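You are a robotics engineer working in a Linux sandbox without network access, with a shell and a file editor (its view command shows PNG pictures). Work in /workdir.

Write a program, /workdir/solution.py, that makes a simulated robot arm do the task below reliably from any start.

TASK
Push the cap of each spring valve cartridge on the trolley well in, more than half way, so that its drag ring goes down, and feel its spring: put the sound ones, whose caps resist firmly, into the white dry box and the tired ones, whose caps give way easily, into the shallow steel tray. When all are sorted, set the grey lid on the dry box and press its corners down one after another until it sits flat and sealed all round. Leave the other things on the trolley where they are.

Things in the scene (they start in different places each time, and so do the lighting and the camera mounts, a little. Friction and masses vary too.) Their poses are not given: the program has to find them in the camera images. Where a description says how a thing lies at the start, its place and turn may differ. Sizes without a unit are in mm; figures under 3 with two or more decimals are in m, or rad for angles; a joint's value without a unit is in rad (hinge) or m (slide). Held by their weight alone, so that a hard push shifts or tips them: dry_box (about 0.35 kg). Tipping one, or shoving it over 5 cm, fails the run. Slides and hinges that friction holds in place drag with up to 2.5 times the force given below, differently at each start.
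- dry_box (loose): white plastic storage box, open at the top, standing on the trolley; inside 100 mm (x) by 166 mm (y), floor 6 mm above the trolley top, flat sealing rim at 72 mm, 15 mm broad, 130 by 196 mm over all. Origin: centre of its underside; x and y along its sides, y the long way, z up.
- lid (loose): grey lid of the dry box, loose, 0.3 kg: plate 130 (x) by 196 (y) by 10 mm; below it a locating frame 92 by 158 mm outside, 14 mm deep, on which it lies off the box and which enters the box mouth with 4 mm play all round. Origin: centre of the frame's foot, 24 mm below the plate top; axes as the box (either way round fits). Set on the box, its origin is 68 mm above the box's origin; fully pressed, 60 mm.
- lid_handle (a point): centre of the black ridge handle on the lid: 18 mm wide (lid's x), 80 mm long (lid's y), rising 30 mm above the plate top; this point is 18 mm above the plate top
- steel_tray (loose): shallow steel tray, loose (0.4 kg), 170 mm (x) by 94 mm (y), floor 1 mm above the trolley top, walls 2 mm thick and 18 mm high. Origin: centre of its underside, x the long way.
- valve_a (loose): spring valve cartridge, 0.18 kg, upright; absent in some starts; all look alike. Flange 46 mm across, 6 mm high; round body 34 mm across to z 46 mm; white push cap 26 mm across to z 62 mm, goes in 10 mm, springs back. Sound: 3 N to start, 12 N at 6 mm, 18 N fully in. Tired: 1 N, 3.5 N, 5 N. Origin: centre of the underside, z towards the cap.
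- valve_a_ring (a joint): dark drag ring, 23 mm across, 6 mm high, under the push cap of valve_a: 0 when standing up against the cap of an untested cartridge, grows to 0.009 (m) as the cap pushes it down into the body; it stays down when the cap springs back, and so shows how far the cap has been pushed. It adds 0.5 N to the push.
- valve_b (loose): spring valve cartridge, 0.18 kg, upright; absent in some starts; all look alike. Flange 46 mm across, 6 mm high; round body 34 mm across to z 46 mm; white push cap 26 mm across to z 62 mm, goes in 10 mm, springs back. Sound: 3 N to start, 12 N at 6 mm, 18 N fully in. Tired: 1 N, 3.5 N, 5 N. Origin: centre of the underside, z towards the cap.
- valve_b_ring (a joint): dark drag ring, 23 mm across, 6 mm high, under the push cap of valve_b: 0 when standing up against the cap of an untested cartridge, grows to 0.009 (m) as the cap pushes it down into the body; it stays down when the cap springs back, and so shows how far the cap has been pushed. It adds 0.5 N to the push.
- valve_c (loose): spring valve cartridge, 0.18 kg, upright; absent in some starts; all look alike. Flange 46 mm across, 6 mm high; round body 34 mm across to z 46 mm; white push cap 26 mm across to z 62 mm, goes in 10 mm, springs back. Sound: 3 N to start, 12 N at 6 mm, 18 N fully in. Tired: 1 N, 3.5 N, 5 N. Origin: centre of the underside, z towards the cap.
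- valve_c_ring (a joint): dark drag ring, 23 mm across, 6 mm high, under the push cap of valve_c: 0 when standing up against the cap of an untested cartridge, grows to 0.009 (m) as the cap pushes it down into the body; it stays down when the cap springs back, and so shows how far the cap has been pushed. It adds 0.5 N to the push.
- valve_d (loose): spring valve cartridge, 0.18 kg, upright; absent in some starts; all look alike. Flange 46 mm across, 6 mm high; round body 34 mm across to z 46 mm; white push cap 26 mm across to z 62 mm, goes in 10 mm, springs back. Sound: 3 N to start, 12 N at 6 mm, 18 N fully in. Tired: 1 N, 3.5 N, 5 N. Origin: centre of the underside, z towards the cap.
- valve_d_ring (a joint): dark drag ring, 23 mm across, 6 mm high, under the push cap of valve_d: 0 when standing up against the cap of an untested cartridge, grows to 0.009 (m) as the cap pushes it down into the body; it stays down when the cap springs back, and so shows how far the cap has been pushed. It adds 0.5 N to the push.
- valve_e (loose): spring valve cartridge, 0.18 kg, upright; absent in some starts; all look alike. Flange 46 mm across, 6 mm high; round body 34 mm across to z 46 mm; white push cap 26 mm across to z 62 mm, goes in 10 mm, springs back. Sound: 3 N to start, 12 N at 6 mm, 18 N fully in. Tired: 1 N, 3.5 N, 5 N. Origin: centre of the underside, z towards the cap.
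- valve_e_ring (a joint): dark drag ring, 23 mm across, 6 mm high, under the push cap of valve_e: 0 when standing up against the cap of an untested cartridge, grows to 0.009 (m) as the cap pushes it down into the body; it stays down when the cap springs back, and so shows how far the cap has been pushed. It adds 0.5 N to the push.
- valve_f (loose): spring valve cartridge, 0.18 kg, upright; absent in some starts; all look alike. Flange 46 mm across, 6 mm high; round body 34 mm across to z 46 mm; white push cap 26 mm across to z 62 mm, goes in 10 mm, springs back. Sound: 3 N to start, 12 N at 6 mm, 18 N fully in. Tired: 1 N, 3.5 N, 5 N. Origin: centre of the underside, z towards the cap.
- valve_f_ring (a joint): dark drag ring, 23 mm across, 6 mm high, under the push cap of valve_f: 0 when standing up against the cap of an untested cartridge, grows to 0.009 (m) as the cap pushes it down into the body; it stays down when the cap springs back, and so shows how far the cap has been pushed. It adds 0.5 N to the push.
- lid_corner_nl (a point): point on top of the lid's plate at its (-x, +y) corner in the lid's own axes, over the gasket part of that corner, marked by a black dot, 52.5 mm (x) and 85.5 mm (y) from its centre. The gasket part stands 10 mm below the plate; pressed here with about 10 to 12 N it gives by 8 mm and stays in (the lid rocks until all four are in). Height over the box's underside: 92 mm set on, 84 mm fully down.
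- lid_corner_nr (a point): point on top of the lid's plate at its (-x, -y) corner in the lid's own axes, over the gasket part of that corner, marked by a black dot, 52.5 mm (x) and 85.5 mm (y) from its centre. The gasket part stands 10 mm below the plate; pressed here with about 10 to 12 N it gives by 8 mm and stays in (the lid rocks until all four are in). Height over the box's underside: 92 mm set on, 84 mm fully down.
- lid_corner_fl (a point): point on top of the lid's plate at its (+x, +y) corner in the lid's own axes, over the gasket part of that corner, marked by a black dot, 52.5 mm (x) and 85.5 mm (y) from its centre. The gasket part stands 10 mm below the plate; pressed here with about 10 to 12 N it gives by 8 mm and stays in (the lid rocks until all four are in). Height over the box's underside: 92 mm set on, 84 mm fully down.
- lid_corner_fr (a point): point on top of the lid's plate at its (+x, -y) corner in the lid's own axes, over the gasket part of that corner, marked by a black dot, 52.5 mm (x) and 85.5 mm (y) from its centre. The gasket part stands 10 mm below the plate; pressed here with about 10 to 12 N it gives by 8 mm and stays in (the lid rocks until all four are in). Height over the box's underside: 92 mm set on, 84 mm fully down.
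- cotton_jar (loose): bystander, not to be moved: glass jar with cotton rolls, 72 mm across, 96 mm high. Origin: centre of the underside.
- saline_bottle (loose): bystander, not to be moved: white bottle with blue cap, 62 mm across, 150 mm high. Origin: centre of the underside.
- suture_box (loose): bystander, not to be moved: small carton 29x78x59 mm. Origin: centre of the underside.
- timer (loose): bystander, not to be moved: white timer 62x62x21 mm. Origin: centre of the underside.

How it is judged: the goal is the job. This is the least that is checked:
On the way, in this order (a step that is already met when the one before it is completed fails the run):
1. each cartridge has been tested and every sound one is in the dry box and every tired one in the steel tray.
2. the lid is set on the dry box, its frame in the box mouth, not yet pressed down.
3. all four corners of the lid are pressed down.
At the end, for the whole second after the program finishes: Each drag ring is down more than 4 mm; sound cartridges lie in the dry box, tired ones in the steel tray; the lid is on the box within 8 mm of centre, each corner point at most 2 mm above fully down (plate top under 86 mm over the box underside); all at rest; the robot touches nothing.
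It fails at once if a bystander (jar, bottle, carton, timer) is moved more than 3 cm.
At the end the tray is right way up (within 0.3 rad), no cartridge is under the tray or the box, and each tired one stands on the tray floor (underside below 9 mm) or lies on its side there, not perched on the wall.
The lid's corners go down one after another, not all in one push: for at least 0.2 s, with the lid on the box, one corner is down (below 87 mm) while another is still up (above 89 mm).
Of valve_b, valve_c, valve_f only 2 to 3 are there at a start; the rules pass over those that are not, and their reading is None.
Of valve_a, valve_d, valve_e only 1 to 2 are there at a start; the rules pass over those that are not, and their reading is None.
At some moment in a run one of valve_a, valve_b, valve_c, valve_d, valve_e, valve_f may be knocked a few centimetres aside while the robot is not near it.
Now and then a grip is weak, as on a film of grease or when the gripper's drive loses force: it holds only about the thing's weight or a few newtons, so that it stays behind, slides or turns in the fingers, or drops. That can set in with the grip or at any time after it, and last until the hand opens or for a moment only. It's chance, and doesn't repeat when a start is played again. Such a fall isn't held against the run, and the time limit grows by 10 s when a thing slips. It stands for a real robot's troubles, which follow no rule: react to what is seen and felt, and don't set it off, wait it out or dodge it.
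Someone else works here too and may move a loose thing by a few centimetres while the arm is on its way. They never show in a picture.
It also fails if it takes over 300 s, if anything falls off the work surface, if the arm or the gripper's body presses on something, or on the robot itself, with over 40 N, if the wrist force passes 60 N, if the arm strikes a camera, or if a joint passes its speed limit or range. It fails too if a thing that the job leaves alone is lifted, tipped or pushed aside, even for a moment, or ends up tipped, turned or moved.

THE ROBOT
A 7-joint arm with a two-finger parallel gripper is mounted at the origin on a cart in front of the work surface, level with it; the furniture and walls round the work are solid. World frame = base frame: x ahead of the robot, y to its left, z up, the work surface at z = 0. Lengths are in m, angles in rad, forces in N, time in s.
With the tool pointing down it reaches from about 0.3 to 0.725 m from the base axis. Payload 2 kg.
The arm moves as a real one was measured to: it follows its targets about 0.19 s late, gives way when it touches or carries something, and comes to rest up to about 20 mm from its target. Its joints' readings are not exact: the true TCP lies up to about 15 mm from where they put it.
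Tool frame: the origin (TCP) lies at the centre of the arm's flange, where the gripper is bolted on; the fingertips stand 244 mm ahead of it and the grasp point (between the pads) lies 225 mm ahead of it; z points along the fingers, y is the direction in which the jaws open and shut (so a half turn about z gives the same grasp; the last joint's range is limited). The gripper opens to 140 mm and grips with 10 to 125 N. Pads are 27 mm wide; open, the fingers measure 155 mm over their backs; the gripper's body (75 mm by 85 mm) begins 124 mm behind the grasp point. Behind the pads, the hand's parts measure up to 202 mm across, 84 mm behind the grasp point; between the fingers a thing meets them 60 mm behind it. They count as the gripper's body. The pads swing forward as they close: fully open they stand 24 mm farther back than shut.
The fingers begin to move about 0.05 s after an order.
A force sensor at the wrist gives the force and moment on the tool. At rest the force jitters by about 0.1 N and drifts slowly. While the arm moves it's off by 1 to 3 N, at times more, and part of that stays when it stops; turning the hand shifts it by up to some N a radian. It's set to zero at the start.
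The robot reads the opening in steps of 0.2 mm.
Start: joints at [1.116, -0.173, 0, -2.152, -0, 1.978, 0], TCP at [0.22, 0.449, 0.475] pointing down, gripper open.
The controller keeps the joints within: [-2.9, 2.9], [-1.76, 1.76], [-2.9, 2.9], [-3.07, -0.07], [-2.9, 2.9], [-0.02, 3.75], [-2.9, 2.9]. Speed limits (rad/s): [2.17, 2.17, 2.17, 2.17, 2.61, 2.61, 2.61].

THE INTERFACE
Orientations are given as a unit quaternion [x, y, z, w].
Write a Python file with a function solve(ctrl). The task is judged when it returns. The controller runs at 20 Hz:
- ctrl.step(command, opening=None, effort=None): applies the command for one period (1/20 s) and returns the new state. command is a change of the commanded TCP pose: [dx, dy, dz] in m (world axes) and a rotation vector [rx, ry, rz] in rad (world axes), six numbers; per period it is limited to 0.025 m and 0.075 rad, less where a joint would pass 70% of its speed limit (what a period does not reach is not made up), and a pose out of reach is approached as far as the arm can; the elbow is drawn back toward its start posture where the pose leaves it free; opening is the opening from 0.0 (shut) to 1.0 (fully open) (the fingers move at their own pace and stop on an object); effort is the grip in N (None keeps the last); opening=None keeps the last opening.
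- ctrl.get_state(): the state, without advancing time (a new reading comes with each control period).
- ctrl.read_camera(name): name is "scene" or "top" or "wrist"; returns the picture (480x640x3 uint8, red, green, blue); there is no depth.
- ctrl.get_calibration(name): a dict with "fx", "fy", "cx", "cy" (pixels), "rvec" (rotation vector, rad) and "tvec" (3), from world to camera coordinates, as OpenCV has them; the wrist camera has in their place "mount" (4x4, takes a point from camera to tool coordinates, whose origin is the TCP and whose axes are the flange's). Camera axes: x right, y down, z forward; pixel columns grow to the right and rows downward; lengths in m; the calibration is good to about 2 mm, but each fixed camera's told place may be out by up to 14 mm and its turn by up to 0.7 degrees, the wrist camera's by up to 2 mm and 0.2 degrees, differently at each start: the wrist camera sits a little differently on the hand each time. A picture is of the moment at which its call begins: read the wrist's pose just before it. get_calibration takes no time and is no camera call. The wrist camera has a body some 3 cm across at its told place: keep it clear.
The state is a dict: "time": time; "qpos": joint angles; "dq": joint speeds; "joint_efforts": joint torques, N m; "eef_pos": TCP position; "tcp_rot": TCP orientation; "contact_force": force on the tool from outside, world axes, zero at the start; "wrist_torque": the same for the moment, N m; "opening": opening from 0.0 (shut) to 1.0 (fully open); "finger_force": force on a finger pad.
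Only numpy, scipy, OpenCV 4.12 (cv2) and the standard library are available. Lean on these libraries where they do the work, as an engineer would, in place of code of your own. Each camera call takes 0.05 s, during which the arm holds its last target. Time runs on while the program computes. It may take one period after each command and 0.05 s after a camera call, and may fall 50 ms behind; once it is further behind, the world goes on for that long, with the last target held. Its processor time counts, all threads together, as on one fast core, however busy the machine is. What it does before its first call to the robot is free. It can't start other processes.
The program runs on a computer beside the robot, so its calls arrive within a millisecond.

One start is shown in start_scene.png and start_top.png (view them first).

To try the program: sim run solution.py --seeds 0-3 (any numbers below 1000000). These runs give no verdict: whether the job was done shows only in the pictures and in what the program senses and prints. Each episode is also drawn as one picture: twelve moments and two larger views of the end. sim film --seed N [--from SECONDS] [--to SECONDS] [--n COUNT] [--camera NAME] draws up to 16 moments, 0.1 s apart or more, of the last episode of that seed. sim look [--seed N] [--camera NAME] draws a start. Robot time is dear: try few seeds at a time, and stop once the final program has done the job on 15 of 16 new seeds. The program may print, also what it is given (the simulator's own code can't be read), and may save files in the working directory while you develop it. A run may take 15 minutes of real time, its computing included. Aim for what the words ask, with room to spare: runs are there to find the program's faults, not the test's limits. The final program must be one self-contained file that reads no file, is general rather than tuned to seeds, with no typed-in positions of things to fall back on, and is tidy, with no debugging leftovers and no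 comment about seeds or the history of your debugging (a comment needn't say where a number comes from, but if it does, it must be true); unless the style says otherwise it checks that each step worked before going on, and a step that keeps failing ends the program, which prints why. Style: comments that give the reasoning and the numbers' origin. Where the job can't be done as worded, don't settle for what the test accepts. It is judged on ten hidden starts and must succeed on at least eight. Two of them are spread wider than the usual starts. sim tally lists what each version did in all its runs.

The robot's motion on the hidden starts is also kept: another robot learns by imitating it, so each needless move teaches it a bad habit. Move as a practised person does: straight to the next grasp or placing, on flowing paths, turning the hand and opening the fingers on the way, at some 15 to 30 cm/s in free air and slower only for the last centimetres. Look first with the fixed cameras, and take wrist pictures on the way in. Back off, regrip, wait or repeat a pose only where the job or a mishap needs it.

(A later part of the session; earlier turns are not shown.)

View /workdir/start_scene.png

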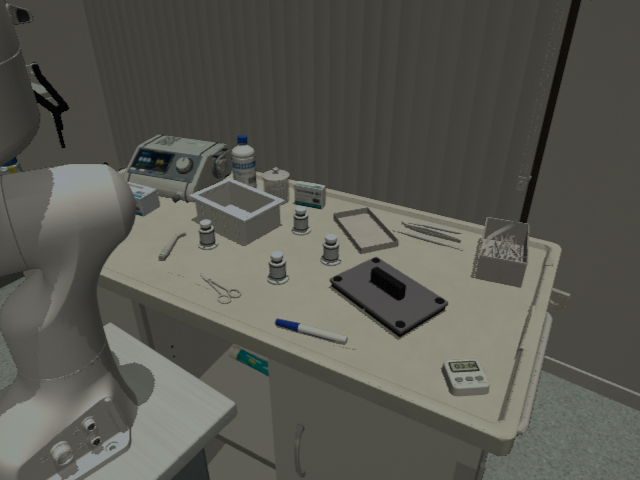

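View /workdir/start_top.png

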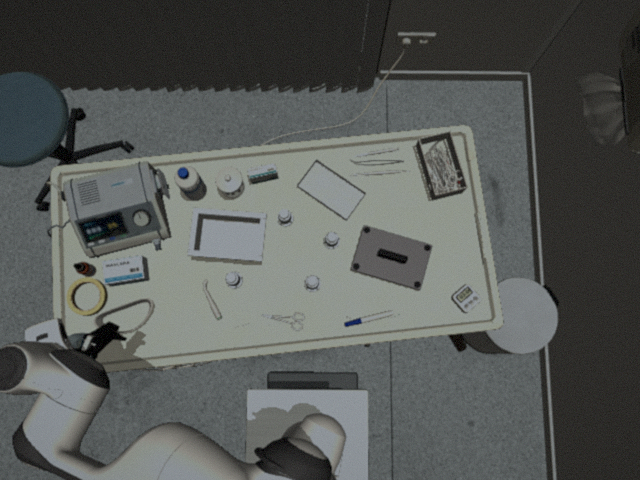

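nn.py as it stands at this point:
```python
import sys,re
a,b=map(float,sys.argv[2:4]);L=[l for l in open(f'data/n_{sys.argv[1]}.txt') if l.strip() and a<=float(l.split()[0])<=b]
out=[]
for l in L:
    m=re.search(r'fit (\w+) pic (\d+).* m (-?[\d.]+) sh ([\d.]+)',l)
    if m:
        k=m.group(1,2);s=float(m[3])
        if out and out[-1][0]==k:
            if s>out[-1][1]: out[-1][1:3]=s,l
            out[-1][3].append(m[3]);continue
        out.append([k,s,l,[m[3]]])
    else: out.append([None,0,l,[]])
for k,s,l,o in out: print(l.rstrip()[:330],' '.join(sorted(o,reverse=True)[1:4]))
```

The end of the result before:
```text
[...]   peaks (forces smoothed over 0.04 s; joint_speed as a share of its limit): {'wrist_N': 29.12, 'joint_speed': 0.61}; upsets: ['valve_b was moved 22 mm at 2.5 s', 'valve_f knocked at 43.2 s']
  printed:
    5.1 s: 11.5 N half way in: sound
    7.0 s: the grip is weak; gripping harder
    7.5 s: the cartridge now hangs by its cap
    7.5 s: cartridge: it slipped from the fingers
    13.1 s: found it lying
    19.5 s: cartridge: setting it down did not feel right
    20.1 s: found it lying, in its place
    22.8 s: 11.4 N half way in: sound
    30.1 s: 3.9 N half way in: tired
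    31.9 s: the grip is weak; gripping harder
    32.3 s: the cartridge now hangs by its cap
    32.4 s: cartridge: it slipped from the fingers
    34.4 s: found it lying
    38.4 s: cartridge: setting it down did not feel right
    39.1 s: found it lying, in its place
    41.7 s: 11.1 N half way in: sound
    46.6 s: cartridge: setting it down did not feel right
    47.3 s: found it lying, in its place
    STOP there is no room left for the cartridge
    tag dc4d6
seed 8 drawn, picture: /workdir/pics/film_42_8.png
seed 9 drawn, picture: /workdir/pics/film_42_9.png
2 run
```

```bash
cd /workdir; python3 nn.py 072f1 6 22 | cut -c1-200; echo; python3 nn.py dc4d6 7 60 | cut -c1-200
```

View /workdir/pics/film_42_9.png

```text
6.46    fit box pic 6 wrist [655.4 -43.5   8.6] yaw 0.067 [-5.1 -1.8] m 0.90 sh 0.36 tip [477.9  74.8 135.3] 
6.76    fit box pic 7 wrist [656.7 -43.6   7.1] yaw 0.068 [-4.9  1.3] m 0.54 sh 0.67 tip [552.9  47.3 141.6] 
7.16 account_for 
7.61 travel None err [-6.3  3.6 20.3  2.6] 
7.61 find_again 
8.36 travel None err [ 2.6  0.4 -1.8  1.2] 
8.81    fit valve pic 8 wrist [521.9 -59.1  11.2] yaw 0.000 [-1.7  5.1] m 0.56 sh 1.00 tip [623.9  21.6 145. ] 0.25 0.21 0.20
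10.00 travel None err [  1.    1.  -16.8   1.7] 
10.45    fit valve pic 9 wrist [507.3  79.    8.5] yaw 0.000 [0.7 0.4] m 0.68 sh 0.42 tip [621.2  21.  240.1] 0.66 0.50 0.25
12.77 travel None err [ 0.3  1.8 -0.7 -1.5] 
13.22    fit valve pic 10 wrist [ 421.9 -195.7    7.9] yaw 0.000 [-2.   8.9] m 0.66 sh 1.00 tip [658.1 -43.9 245.9] 0.60 0.56 0.49
14.96    fit valve pic 11 wrist [ 754.3 -202.5   53.5] yaw 0.226 [922.  146.1] m 0.44 sh 0.67 tip [658.1 -42.9 247. ] 0.22
15.11    fit valve pic 12 wrist [ 754.  -200.4   53.5] yaw 0.230 [921.2 148.3] m 0.47 sh 0.74 tip [657.9 -42.9 246.9] 
15.26    fit valve pic 13 wrist [ 753.9 -199.9   53.4] yaw 0.233 [922.1 150.5] m 0.47 sh 0.74 tip [657.9 -42.6 246.9] 
15.26 approach 
15.26 grip_yaw 0.16176007048326713 
15.46    fit valve pic 14 wrist [ 753.6 -200.    53.4] yaw 0.238 [920.7 154.9] m 0.44 sh 0.78 tip [657.9 -42.8 246. ] 0.37
15.46 grip_yaw 0.1656480991104099 
15.76    fit valve pic 15 wrist [ 754.7 -216.    53.5] yaw 0.273 [908.7 189.2] m 0.33 sh 1.00 tip [669.7 -62.9 226.7] 0.31 0.26
15.76 grip_yaw 0.1656480991104099 
16.06    fit valve pic 16 wrist [ 754.6 -217.6   53.4] yaw 0.241 [908.3 163.2] m 0.32 sh 1.00 tip [698.8 -99.4 197.7] 0.28 0.26
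16.06 grip_yaw 0.1656480991104099 
16.36    fit valve pic 17 wrist [ 764.4 -245.6   53.4] yaw 0.249 [918.1 164.3] m 0.20 sh 1.00 tip [ 726.4 -133.   172.1] 0.16
16.36 grip_yaw 0.1656480991104099 
16.66    fit valve pic 18 wrist [ 752.9 -198.1   53.5] yaw 0.114 [939.1  33.9] m 0.40 sh 0.64 tip [ 749.8 -166.8  145.6] 0.37
16.66 grip_yaw 0.1656480991104099 
16.96    fit valve pic 19 wrist [ 761.4 -250.2   53.1] yaw 0.339 [894.7 248.1] m 0.31 sh 0.64 tip [ 768.7 -186.9  117.3] 0.18 0.17
16.96 grip_yaw 0.1656480991104099 
17.26    fit valve pic 20 wrist [ 753.6 -197.8   53.3] yaw 0.117 [945.3  31.5] m 0.22 sh 1.00 tip [ 773.9 -191.8  109.9] 0.18 0.15
17.26 grip_yaw 0.1656480991104099 
17.56    fit valve pic 21 wrist [ 736.  -196.3   53.3] yaw 0.204 [918.1 126. ] m 0.16 sh 1.00 tip [ 772.9 -193.6  101.9] 0.15
17.56 grip_yaw 0.1656480991104099 
17.86    fit valve pic 22 wrist [ 753.6 -199.1   53.5] yaw 0.130 [941.5  44. ] m 0.22 sh 1.00 tip [ 774.6 -191.9  103.5] 0.21 0.12
17.86 grip_yaw 0.1656480991104099 
18.16    fit valve pic 23 wrist [ 753.4 -199.5   53.4] yaw 0.132 [943.1  42.8] m 0.20 sh 1.00 tip [ 773.6 -193.   101. ] 0.13
18.16 grip_yaw 0.1656480991104099 
18.16 travel None err [-7.8  2.4 48.9 22.2] 
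18.21 account_for 
18.41 travel None err [ 1.  -0.2  4.9 18.6] 
18.46    fit valve pic 24 wrist [ 753.5 -197.8   53.3] yaw 0.125 [942.2  37.4] m 0.21 sh 1.00 tip [ 774.6 -192.9  101. ] 0.18 0.15
18.46 find_again 
18.86 travel None err [  0.7   2.  -23.4  17.4] 
19.78    fit valve pic 25 wrist [ 808.8 -211.7   54.4] yaw 0.044 [-964.7 -104.6] m 0.34 sh 1.00 tip [ 771.7 -192.5  139.9] 0.26 0.25 0.25
21.53 travel None err [-25.8   4.3  -7.   11.1] 
21.98    fit valve pic 26 wrist [ 784.7 -368.1   11.5] yaw 0.000 [2.  0.7] m 0.19 sh 1.00 tip [ 743.9 -189.1  239.9] 0.19 0.17 0.17

7.78 account_for 
8.62 travel None err [-2.1  4.2 -2.  10.3] 
8.62 find_again 
9.12 travel None err [  0.9   0.2 -17.3  -0.2] 
9.57    fit valve pic 6 wrist [ 676.3 -184.9    9.1] yaw -0.000 [-9.8  7.5] m 0.62 sh 1.00 tip [ 566.4 -182.4  145.1] 0.60 0.57 0.55
10.83 travel None err [ -0.7   1.4 -12.    0.4] 
12.88    fit valve pic 7 wrist [566.2 -45.4  32. ] yaw -2.659 [986.4 -90.2] m 0.63 sh 1.00 tip [ 565.9 -182.7  242.6] 0.63 0.60 0.57
13.12    fit valve pic 8 wrist [566.3 -45.   31.3] yaw -2.656 [986.4 -88.2] m 0.63 sh 1.00 tip [ 567.7 -184.1  242.1] 
13.12 approach 
13.12 grip_yaw -0.08921537227191645 
13.32    fit valve pic 9 wrist [566.4 -44.9  31.4] yaw -2.658 [986.1 -89.5] m 0.64 sh 1.00 tip [ 567.7 -183.5  241.9] 0.52 0.03
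13.32 grip_yaw -0.09018809680602624 
13.62    fit valve pic 10 wrist [566.9 -43.7  31.2] yaw -2.640 [986.6 -98.8] m 0.65 sh 1.00 tip [ 572.2 -168.5  231.9] 
13.62 grip_yaw -0.09714163877234028 
13.93    fit valve pic 11 wrist [566.8 -42.1  31.2] yaw -2.584 [ 987.9 -105.6] m 0.66 sh 0.80 tip [ 575.3 -141.   206.2] 
13.93 grip_yaw -0.10225979456262202 
14.22    fit valve pic 12 wrist [566.7 -39.9  31.1] yaw -2.622 [ 985.3 -119.2] m 0.60 sh 0.45 tip [ 583.2 -117.4  176. ] 0.20
14.22 grip_yaw -0.1067747808451498 
14.53    fit valve pic 13 wrist [566.7 -39.5  30.9] yaw -2.637 [ 985.1 -120.4] m 0.56 sh 0.72 tip [588.7 -90.  141.4] 0.19
14.53 grip_yaw -0.11827705183281756 
14.82    fit valve pic 14 wrist [567.1 -37.2  30.2] yaw -2.592 [989.  -86.6] m 0.81 sh 0.88 tip [593.3 -64.9 106.7] 
14.82 grip_yaw -0.09280514685570118 
15.12    fit valve pic 15 wrist [567.2 -36.6  30.1] yaw -2.581 [989.5 -83.2] m 0.82 sh 1.00 tip [596.7 -47.7  80.2] 
15.12 grip_yaw -0.08563896713196972 
15.12 travel None err [-0.1 -8.4 65.6 41.8] 
15.12 pick 
15.82 lower False err [ 0.3 -1.9 -0.  -2.4] 
16.02 grip gap 31.0 [-30.5  -0.2 228.4] 
16.02 place 
16.02 choose_slot (array([ 0., 40.,  6.]), np.float64(1.6476555788395477)) 
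17.23    fit box pic 16 wrist [ 583.1 -347.1   15.5] yaw 0.067 [-1.2  2.7] m 0.82 sh 0.46 tip [ 591.2 -140.5  128.7] 
17.52    fit box pic 17 wrist [ 584.  -350.4    9.4] yaw 0.079 [-6.3  2.7] m 0.69 sh 0.54 tip [ 590.5 -186.6  131.1] 0.40
17.82    fit box pic 18 wrist [ 583.  -351.3    9.2] yaw 0.072 [-9.   6.5] m 0.90 sh 0.65 tip [ 583.8 -241.2  138. ] 0.66
18.12    fit box pic 19 wrist [ 582.5 -352.7    9.1] yaw 0.068 [-7.7  7.6] m 0.89 sh 0.72 tip [ 579.7 -287.7  129.2] 
18.32    fit box pic 20 wrist [ 582.3 -351.9    8.8] yaw 0.067 [-8.6 12.6] m 0.91 sh 0.74 tip [ 578.7 -302.8  121. ] 
18.32 travel None err [ -1.3   8.6  98.6 -54.6] 
19.38 lower True err [-0.2  0.2 -0.3  0.1] 
19.52 account_for 
20.12 travel None err [  2.4  -0.5 -17.    0.6] 
20.18    fit valve pic 21 wrist [ 579.9 -341.8   37.7] yaw -0.999 [-60.3 986.6] m 0.77 sh 0.99 tip [ 582.1 -311.7   80.6] 
20.18 approach 
20.18 grip_yaw 2.040354660538272 
20.38    fit valve pic 22 wrist [ 456.3 -266.8    7.6] yaw -0.000 [0. 0.] m 0.25 sh 0.38 tip [ 580.1 -310.4   95.9] 0.16 0.00
20.68    fit valve pic 23 wrist [ 532.6 -256.1    7.6] yaw 0.000 [0. 0.] m 0.00 sh 0.00 tip [ 548.1 -291.2   95.3] 0.00
20.98    fit valve pic 24 wrist [ 466.  -252.2    9.5] yaw 0.000 [-0.  0.] m 0.57 sh 0.78 tip [ 494.  -258.3  105.8] 
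21.18    fit valve pic 25 wrist [ 466.5 -252.    10. ] yaw 0.000 [-0.  0.] m 0.63 sh 1.00 tip [ 476.2 -249.3  101.3] 
21.18 travel None err [  9.7   2.7  67.4 -28.2] 
22.23 push [ 466.5 -252.    72.  2040.4] 101.3/0.0 98.0/-1.2 96.7/-0.3 95.3/0.1 93.1/0.3 90.3/0.5 87.0/-0.0 83.4/-0.5 79.7/-0.4 76.2/-0.6 72.8/0.0 69.5/1.1 67.2/6.2 66.4/7.8 66.2/8.2 65.9/8.9 65.3/9.9
22.77 check_contents 
22.77 pick 
23.62 lower False err [-0.3  0.2  0.1 -3. ] 
23.82 grip gap 31.0 [  0.9  -0.8 267.8] 
23.82 place 
23.82 choose_slot (array([  0., -52.,   6.]), np.float64(1.6476555788395477)) 
24.02    fit box pic 26 wrist [ 567.2 -350.2    4.4] yaw 0.065 [-7.3 15.7] m 0.66 sh 0.33 tip [ 466.9 -252.1   31.7] 0.53
24.02    fit valve pic 26 wrist [ 581.1 -342.    38.7] yaw -1.051 [-42.5 985.5] m 0.73 sh 0.84 tip [ 466.9 -252.1   31.7] 
24.32    fit box pic 27 wrist [ 583.6 -349.4    1.4] yaw 0.068 [-6.9 17.3] m 0.42 sh 0.45 tip [ 467.  -252.5   66.4] 
24.32    fit valve pic 27 wrist [ 581.7 -343.    36.2] yaw -1.033 [-53.8 984.8] m 0.77 sh 0.93 tip [ 467.  -252.5   66.4] 
24.62    fit box pic 28 wrist [ 582.8 -352.6    8.5] yaw 0.066 [-10.9  16.5] m 0.53 sh 0.54 tip [ 469.3 -254.3  125. ] 
24.62    fit valve pic 28 wrist [ 580.1 -344.3   38.2] yaw -1.004 [-56.7 985.1] m 0.80 sh 1.00 tip [ 469.3 -254.3  125. ] 
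24.93    fit box pic 29 wrist [ 583.4 -354.1    7.5] yaw 0.064 [-13.   14.4] m 0.86 sh 0.62 tip [ 491.  -285.4  139.8] 
24.93    fit valve pic 29 wrist [ 580.2 -345.5   37.8] yaw -0.937 [-56.6 988.6] m 0.74 sh 1.00 tip [ 491.  -285.4  139.8] 
25.23    fit box pic 30 wrist [ 582.8 -353.8    7.4] yaw 0.064 [-11.4  14.8] m 0.84 sh 0.60 tip [ 540.3 -349.4  141.5] 0.55
25.23    fit valve pic 30 wrist [ 579.8 -345.    37. ] yaw -0.926 [-51.6 989.5] m 0.89 sh 0.35 tip [ 540.3 -349.4  141.5] -0.00
25.52    fit box pic 31 wrist [ 582.5 -352.3    6.3] yaw 0.063 [-11.1  18.1] m 0.61 sh 0.53 tip [ 573.1 -388.6  135.1] 
25.52    fit valve pic 31 wrist [ 578.5 -345.    36.4] yaw -1.045 [-14.2 987.3] m 0.59 sh 0.32 tip [ 573.1 -388.6  135.1] 0.08 0.04
25.77    fit box pic 32 wrist [ 582.2 -352.     6.4] yaw 0.063 [-10.3  21.3] m 0.59 sh 0.49 tip [ 583.1 -400.6  130.8] 0.33
25.77    fit valve pic 32 wrist [ 572.1 -343.3   36.2] yaw -1.270 [222.7 962.7] m 0.31 sh 0.59 tip [ 583.1 -400.6  130.8] 0.00
25.77 travel None err [-3.3  4.3 93.5 15.9] 
26.82 lower True err [-0.8  1.6  1.9  6.3] 
26.93 approach 
26.93 grip_yaw 1.6476555788395477 
27.88    fit valve pic 33 wrist [ 622.  -229.9    7.7] yaw 0.000 [ 0. -0.] m 0.06 sh 0.21 tip [ 609.8 -355.2  106.4] 0.00
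28.18    fit valve pic 34 wrist [ 676.4 -183.7    7.5] yaw -0.000 [-0. -0.] m 0.60 sh 0.51 tip [ 641.6 -276.1  106.6] 
28.48    fit valve pic 35 wrist [ 675.8 -183.3    9.7] yaw -0.000 [-0.  0.] m 0.65 sh 0.94 tip [ 664.2 -213.2  108.5] 
28.77    fit valve pic 36 wrist [ 675.9 -183.    10. ] yaw -0.000 [-0.  0.] m 0.61 sh 1.00 tip [ 673.3 -186.9   92.7] 
28.82 travel None err [-1.7 -2.4 53.9  2.9] 
29.57 push [ 675.9 -183.    71.9 1647.7] 87.7/0.0 86.1/-0.5 85.1/-0.5 84.2/0.2 83.0/0.2 81.4/0.4 79.5/0.6 77.1/0.3 74.3/0.7 71.3/2.0 68.6/2.6 66.6/4.1 64.9/4.5 63.2/5.5 62.0/18.2 62.1/14.4 lat [-3.6  
30.12 check_contents 
30.12 pick 
30.98 lower False err [-1.2  1.2 -0.1 -0.7] 
31.18 grip gap 31.0 [ -0.6  -0.5 268.2] 
31.18 place 
31.18 choose_slot (array([-44.,   0.,   1.]), np.float64(1.646781157401841)) 
31.38    fit tray pic 37 wrist [ 731.3 -103.3   10. ] yaw 1.481 [0. 0.] m 0.17 sh 0.33 tip [ 676.  -182.5   34.6] 0.00
31.68    fit tray pic 38 wrist [ 701.1 -118.6    9.9] yaw 1.523 [ 0.3 -0. ] m 0.17 sh 0.45 tip [ 676.8 -183.3   59.9] 0.03 0.00
31.98    fit tray pic 39 wrist [677.6 -75.1  10. ] yaw 1.210 [ 0.5 -0.2] m 0.51 sh 0.17 tip [ 678.1 -159.7   81.5] 0.00 0.00
32.27    fit tray pic 40 wrist [682.4 -60.    9.1] yaw 1.209 [1.4 3.6] m 0.84 sh 0.60 tip [ 676.1 -106.2   83.5] 
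32.62 account_for 
32.83 travel None err [ -0.3   0.1 -16.6   0. ] 
32.83 find_again 
33.33 travel None err [  0.3  -0.8 -15.   -1.8] 
34.20    fit valve pic 41 wrist [ 668.6 -174.3   32.2] yaw 1.188 [-334.2 -934.8] m 0.80 sh 1.00 tip [ 671.1 -102.1  147.6] 0.80 0.42 0.41
34.45    fit valve pic 42 wrist [ 668.7 -174.2   33.2] yaw 1.194 [-334.8 -934.5] m 0.78 sh 1.00 tip [ 670.9 -101.8  144.4] 
34.45 approach 
34.45 grip_yaw 1.2267219271296952 
34.65    fit valve pic 43 wrist [ 668.5 -174.5   33.3] yaw 1.196 [-332.8 -935.2] m 0.77 sh 1.00 tip [ 671.5 -102.6  144.8] 
34.65 grip_yaw 1.228364969320272 
34.95    fit valve pic 44 wrist [ 668.6 -175.4   33.8] yaw 1.177 [-343.6 -931.9] m 0.57 sh 1.00 tip [ 665.6 -147.9  126.2] 
34.95 grip_yaw 1.2205823915740002 
35.25    fit valve pic 45 wrist [ 668.9 -173.6   33.1] yaw 1.208 [-324.9 -934.9] m 0.70 sh 1.00 tip [ 658.3 -195.6   89.9] 
35.25 grip_yaw 1.2316794037851282 
35.40    fit valve pic 46 wrist [ 669.2 -173.1   33. ] yaw 1.208 [-326.2 -932.7] m 0.73 sh 1.00 tip [ 658.8 -198.8   78.1] 
35.40 grip_yaw 1.2335933249631617 
35.40 travel None err [-0.5  2.5 61.5 11.5] 
35.40 pick 
36.10 lower False err [-0.6 -0.6 -0.3 -2.9] 
36.30 grip gap 31.0 [ 30.   -0.5 227.7] 
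36.30 place 
36.30 choose_slot (array([-34.,   0.,   1.]), np.float64(1.2309678459096896)) 
36.50    fit tray pic 47 wrist [684.  -60.6  10. ] yaw 1.197 [1.5 3.2] m 0.80 sh 0.16 tip [ 659.5 -201.8   17.2] 0.00
36.80    fit tray pic 48 wrist [680.8 -54.4  10. ] yaw 1.233 [2.1 3.4] m 0.45 sh 0.16 tip [ 660.9 -200.7   42.7] 0.22
37.10    fit tray pic 49 wrist [683.3 -60.3  10. ] yaw 1.216 [1.9 3.3] m 0.89 sh 0.17 tip [ 665.6 -177.2   66.1] 0.53 0.13
37.40    fit tray pic 50 wrist [682.2 -58.8   9.5] yaw 1.215 [1.3 3.7] m 0.55 sh 0.41 tip [ 670.2 -109.8   64. ] 
37.65    fit tray pic 51 wrist [682.2 -59.    9.5] yaw 1.213 [1.8 4.3] m 0.54 sh 0.45 tip [670.9 -97.5  64.8] 
37.65 travel None err [ 0.3 -6.1 46.7  0.3] 
38.30 lower True err [-0.7  1.  -0.   1.9] 
38.45 account_for 
39.10 travel None err [  1.8   0.4 -13.3   2.4] 
39.15    fit valve pic 52 wrist [679.4 -61.1  33.9] yaw 1.231 [-319.  -935.2] m 0.76 sh 0.96 tip [672.5 -90.2  86.6] 
39.15 approach 
39.15 grip_yaw 1.8440051196889098 
39.35    fit valve pic 53 wrist [ 439.6 -110.1   10. ] yaw -0.000 [ 0. -0.] m 0.91 sh 0.24 tip [670.5 -90.2  98.5] 0.66
39.65    fit valve pic 54 wrist [ 438.1 -111.3    8.4] yaw -0.000 [ 0. -0.] m 0.73 sh 0.49 tip [ 634.4 -106.6   89.1] 0.58
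39.95    fit valve pic 55 wrist [ 438.7 -112.3   11. ] yaw -0.000 [0. 0.] m 0.71 sh 0.72 tip [ 557.7 -125.    99.3] 0.60
40.20    fit valve pic 56 wrist [ 438.8 -112.4   10.5] yaw -0.000 [0. 0.] m 0.72 sh 0.47 tip [ 525.2 -124.4   93.6] 0.59
40.20 travel None err [  6.6   5.3  57.2 -41.4] 
41.20 push [ 518.6 -129.7   74.3 1844. ] 93.6/0.0 89.5/-0.6 88.2/-0.5 87.0/0.5 85.6/0.5 83.9/0.8 81.7/0.8 79.1/-0.2 76.2/-0.5 73.2/-0.4 70.1/-0.6 67.5/5.4 66.3/7.4 65.9/8.4 65.6/8.4 65.1/9.9 64.2/11.3
41.70 check_contents 
41.75    fit box pic 57 top [ 589.9 -344.1    6.5] yaw 0.074 [-10.9  19.4] m 0.45 sh 0.98 tip [ 516.6 -129.7   70.2] 
41.75 spot pic 57 [(0.48, [0.0, 0.0])] 
41.75 approach 
41.75 grip_yaw 0.05499827110311717 
42.45    fit valve pic 58 wrist [ 580.7 -343.2   36.2] yaw -0.996 [-62.  985.7] m 0.62 sh 0.51 tip [ 527.7 -164.5  115.6] 0.13 0.07
42.45 grip_yaw 1.6295970835601477 
42.75    fit valve pic 59 wrist [ 581.2 -342.8   36.8] yaw -0.958 [-65.3 986.6] m 0.62 sh 1.00 tip [ 538.3 -198.6  113.5] 
42.75 grip_yaw 1.6363004536214327 
43.05    fit valve pic 60 wrist [ 580.9 -342.9   36.6] yaw -0.979 [-59.9 986.3] m 0.79 sh 1.00 tip [ 555.1 -253.9  115.6] 
43.05 grip_yaw 1.6326712448891088 
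43.35    fit valve pic 61 wrist [ 580.3 -342.5   36.3] yaw -0.976 [-59.9 986.4] m 0.78 sh 1.00 tip [ 569.6 -294.7  110.5] 
43.35 grip_yaw 1.6317962939689603 
43.55    fit valve pic 62 wrist [ 580.  -342.2   36. ] yaw -0.981 [-55.2 986.5] m 0.81 sh 1.00 tip [ 576.3 -306.3  102.1] 
43.55 grip_yaw 1.6282273227319486 
43.55 travel None err [ -2.2   6.4  82.6 -50.4] 
43.55 pick 
44.35 lower False err [-0.4 -0.4  1.2 -0.1] 
44.55 grip gap 31.2 [-28.6  -0.8 229.3] 
44.55 place 
44.55 choose_slot (array([ 0., 40.,  6.]), np.float64(1.6476555788395477)) 
44.75    fit box pic 63 wrist [ 583.1 -349.7    8.9] yaw 0.068 [-9.8 19.6] m 0.90 sh 0.53 tip [ 579.5 -313.8   21.7] 0.78
44.75    fit valve pic 63 wrist [ 585.  -402.1   14.7] yaw -0.385 [1.7 1.9] m 0.61 sh 1.00 tip [ 579.5 -313.8   21.7] 
45.05    fit box pic 64 wrist [ 583.  -350.3    9.6] yaw 0.066 [-10.2  24.2] m 0.89 sh 0.64 tip [ 578.3 -311.8   51.4] 
45.05    fit valve pic 64 wrist [ 584.8 -403.2   16.5] yaw -0.385 [1.5 5.6] m 0.51 sh 1.00 tip [ 578.3 -311.8   51.4] 
45.35    fit box pic 65 wrist [ 582.2 -351.5    8.8] yaw 0.065 [-9.1 26. ] m 0.90 sh 0.68 tip [ 580.4 -311.5  106.3] 
45.35    fit valve pic 65 wrist [ 581.4 -403.8   15.1] yaw -0.386 [2.3 7.6] m 0.37 sh 1.00 tip [ 580.4 -311.5  106.3] 
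45.40 travel None err [ -2.1   1.1  89.5 -17.1] 
46.55 lower True err [-0.1 -0.5 -1.9  0.6] 
46.70 account_for 
47.30 travel None err [  3.   -0.1 -17.7   0.9] 
47.35    fit valve pic 66 wrist [ 581.1 -341.1   38.1] yaw -0.987 [-78.3 983.9] m 0.79 sh 1.00 tip [ 583.4 -312.7   80. ] 
47.35 approach 
47.35 grip_yaw 1.4513060379901856 
47.55    fit valve pic 67 wrist [ 546.8 -171.5    7.7] yaw -0.000 [-0.  0.] m 0.09 sh 0.53 tip [ 581.3 -310.7   96.1] 0.00 0.00
47.85    fit valve pic 68 wrist [ 533.5 -132.1    7.7] yaw -0.000 [-0.  0.] m 0.12 sh 0.39 tip [ 572.1 -268.9  100.7] 0.02 0.00 0.00
48.15    fit valve pic 69 wrist [ 535.1 -182.     7.6] yaw -0.000 [-0.  0.] m 0.08 sh 0.99 tip [ 547.  -184.7  108.8] 0.06 0.03 0.00
48.45    fit valve pic 70 wrist [ 438.9 -112.    10.1] yaw -0.000 [0. 0.] m 0.66 sh 0.73 tip [ 522.3 -144.2   93.7] 0.54 0.07
48.45 grip_yaw 0.27320879289401323 
48.75    fit valve pic 71 wrist [ 438.5 -111.5   10.1] yaw -0.000 [-0.  0.] m 0.61 sh 0.98 tip [ 519.1 -130.9   88.8] 0.53
49.05    fit valve pic 72 wrist [ 438.4 -111.    10.5] yaw -0.000 [-0.  0.] m 0.60 sh 1.00 tip [ 514.5 -127.2   96.9] 0.58
49.35    fit valve pic 73 wrist [ 497.2 -109.     7.6] yaw 0.000 [-0.  0.] m 0.59 sh 0.96 tip [ 506.4 -119.6   96. ] 0.50
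49.65    fit valve pic 74 wrist [ 497.7 -109.     7.1] yaw 0.000 [-0.  0.] m 0.56 sh 1.00 tip [ 502.2 -114.7   96.2] 0.23
49.95    fit valve pic 75 wrist [ 497.8 -109.     7.4] yaw 0.000 [-0.  0.] m 0.61 sh 1.00 tip [ 498.5 -110.8   93.1] 0.26 0.02
49.95 travel None err [ 0.7 -1.8 61.7 50.2] 
49.95 pick 
50.65 lower False err [-0.1  0.2  1.2 -2.3] 
50.85 grip gap 31.0 [ -0.7  -0.4 269.3] 
50.85 place
```

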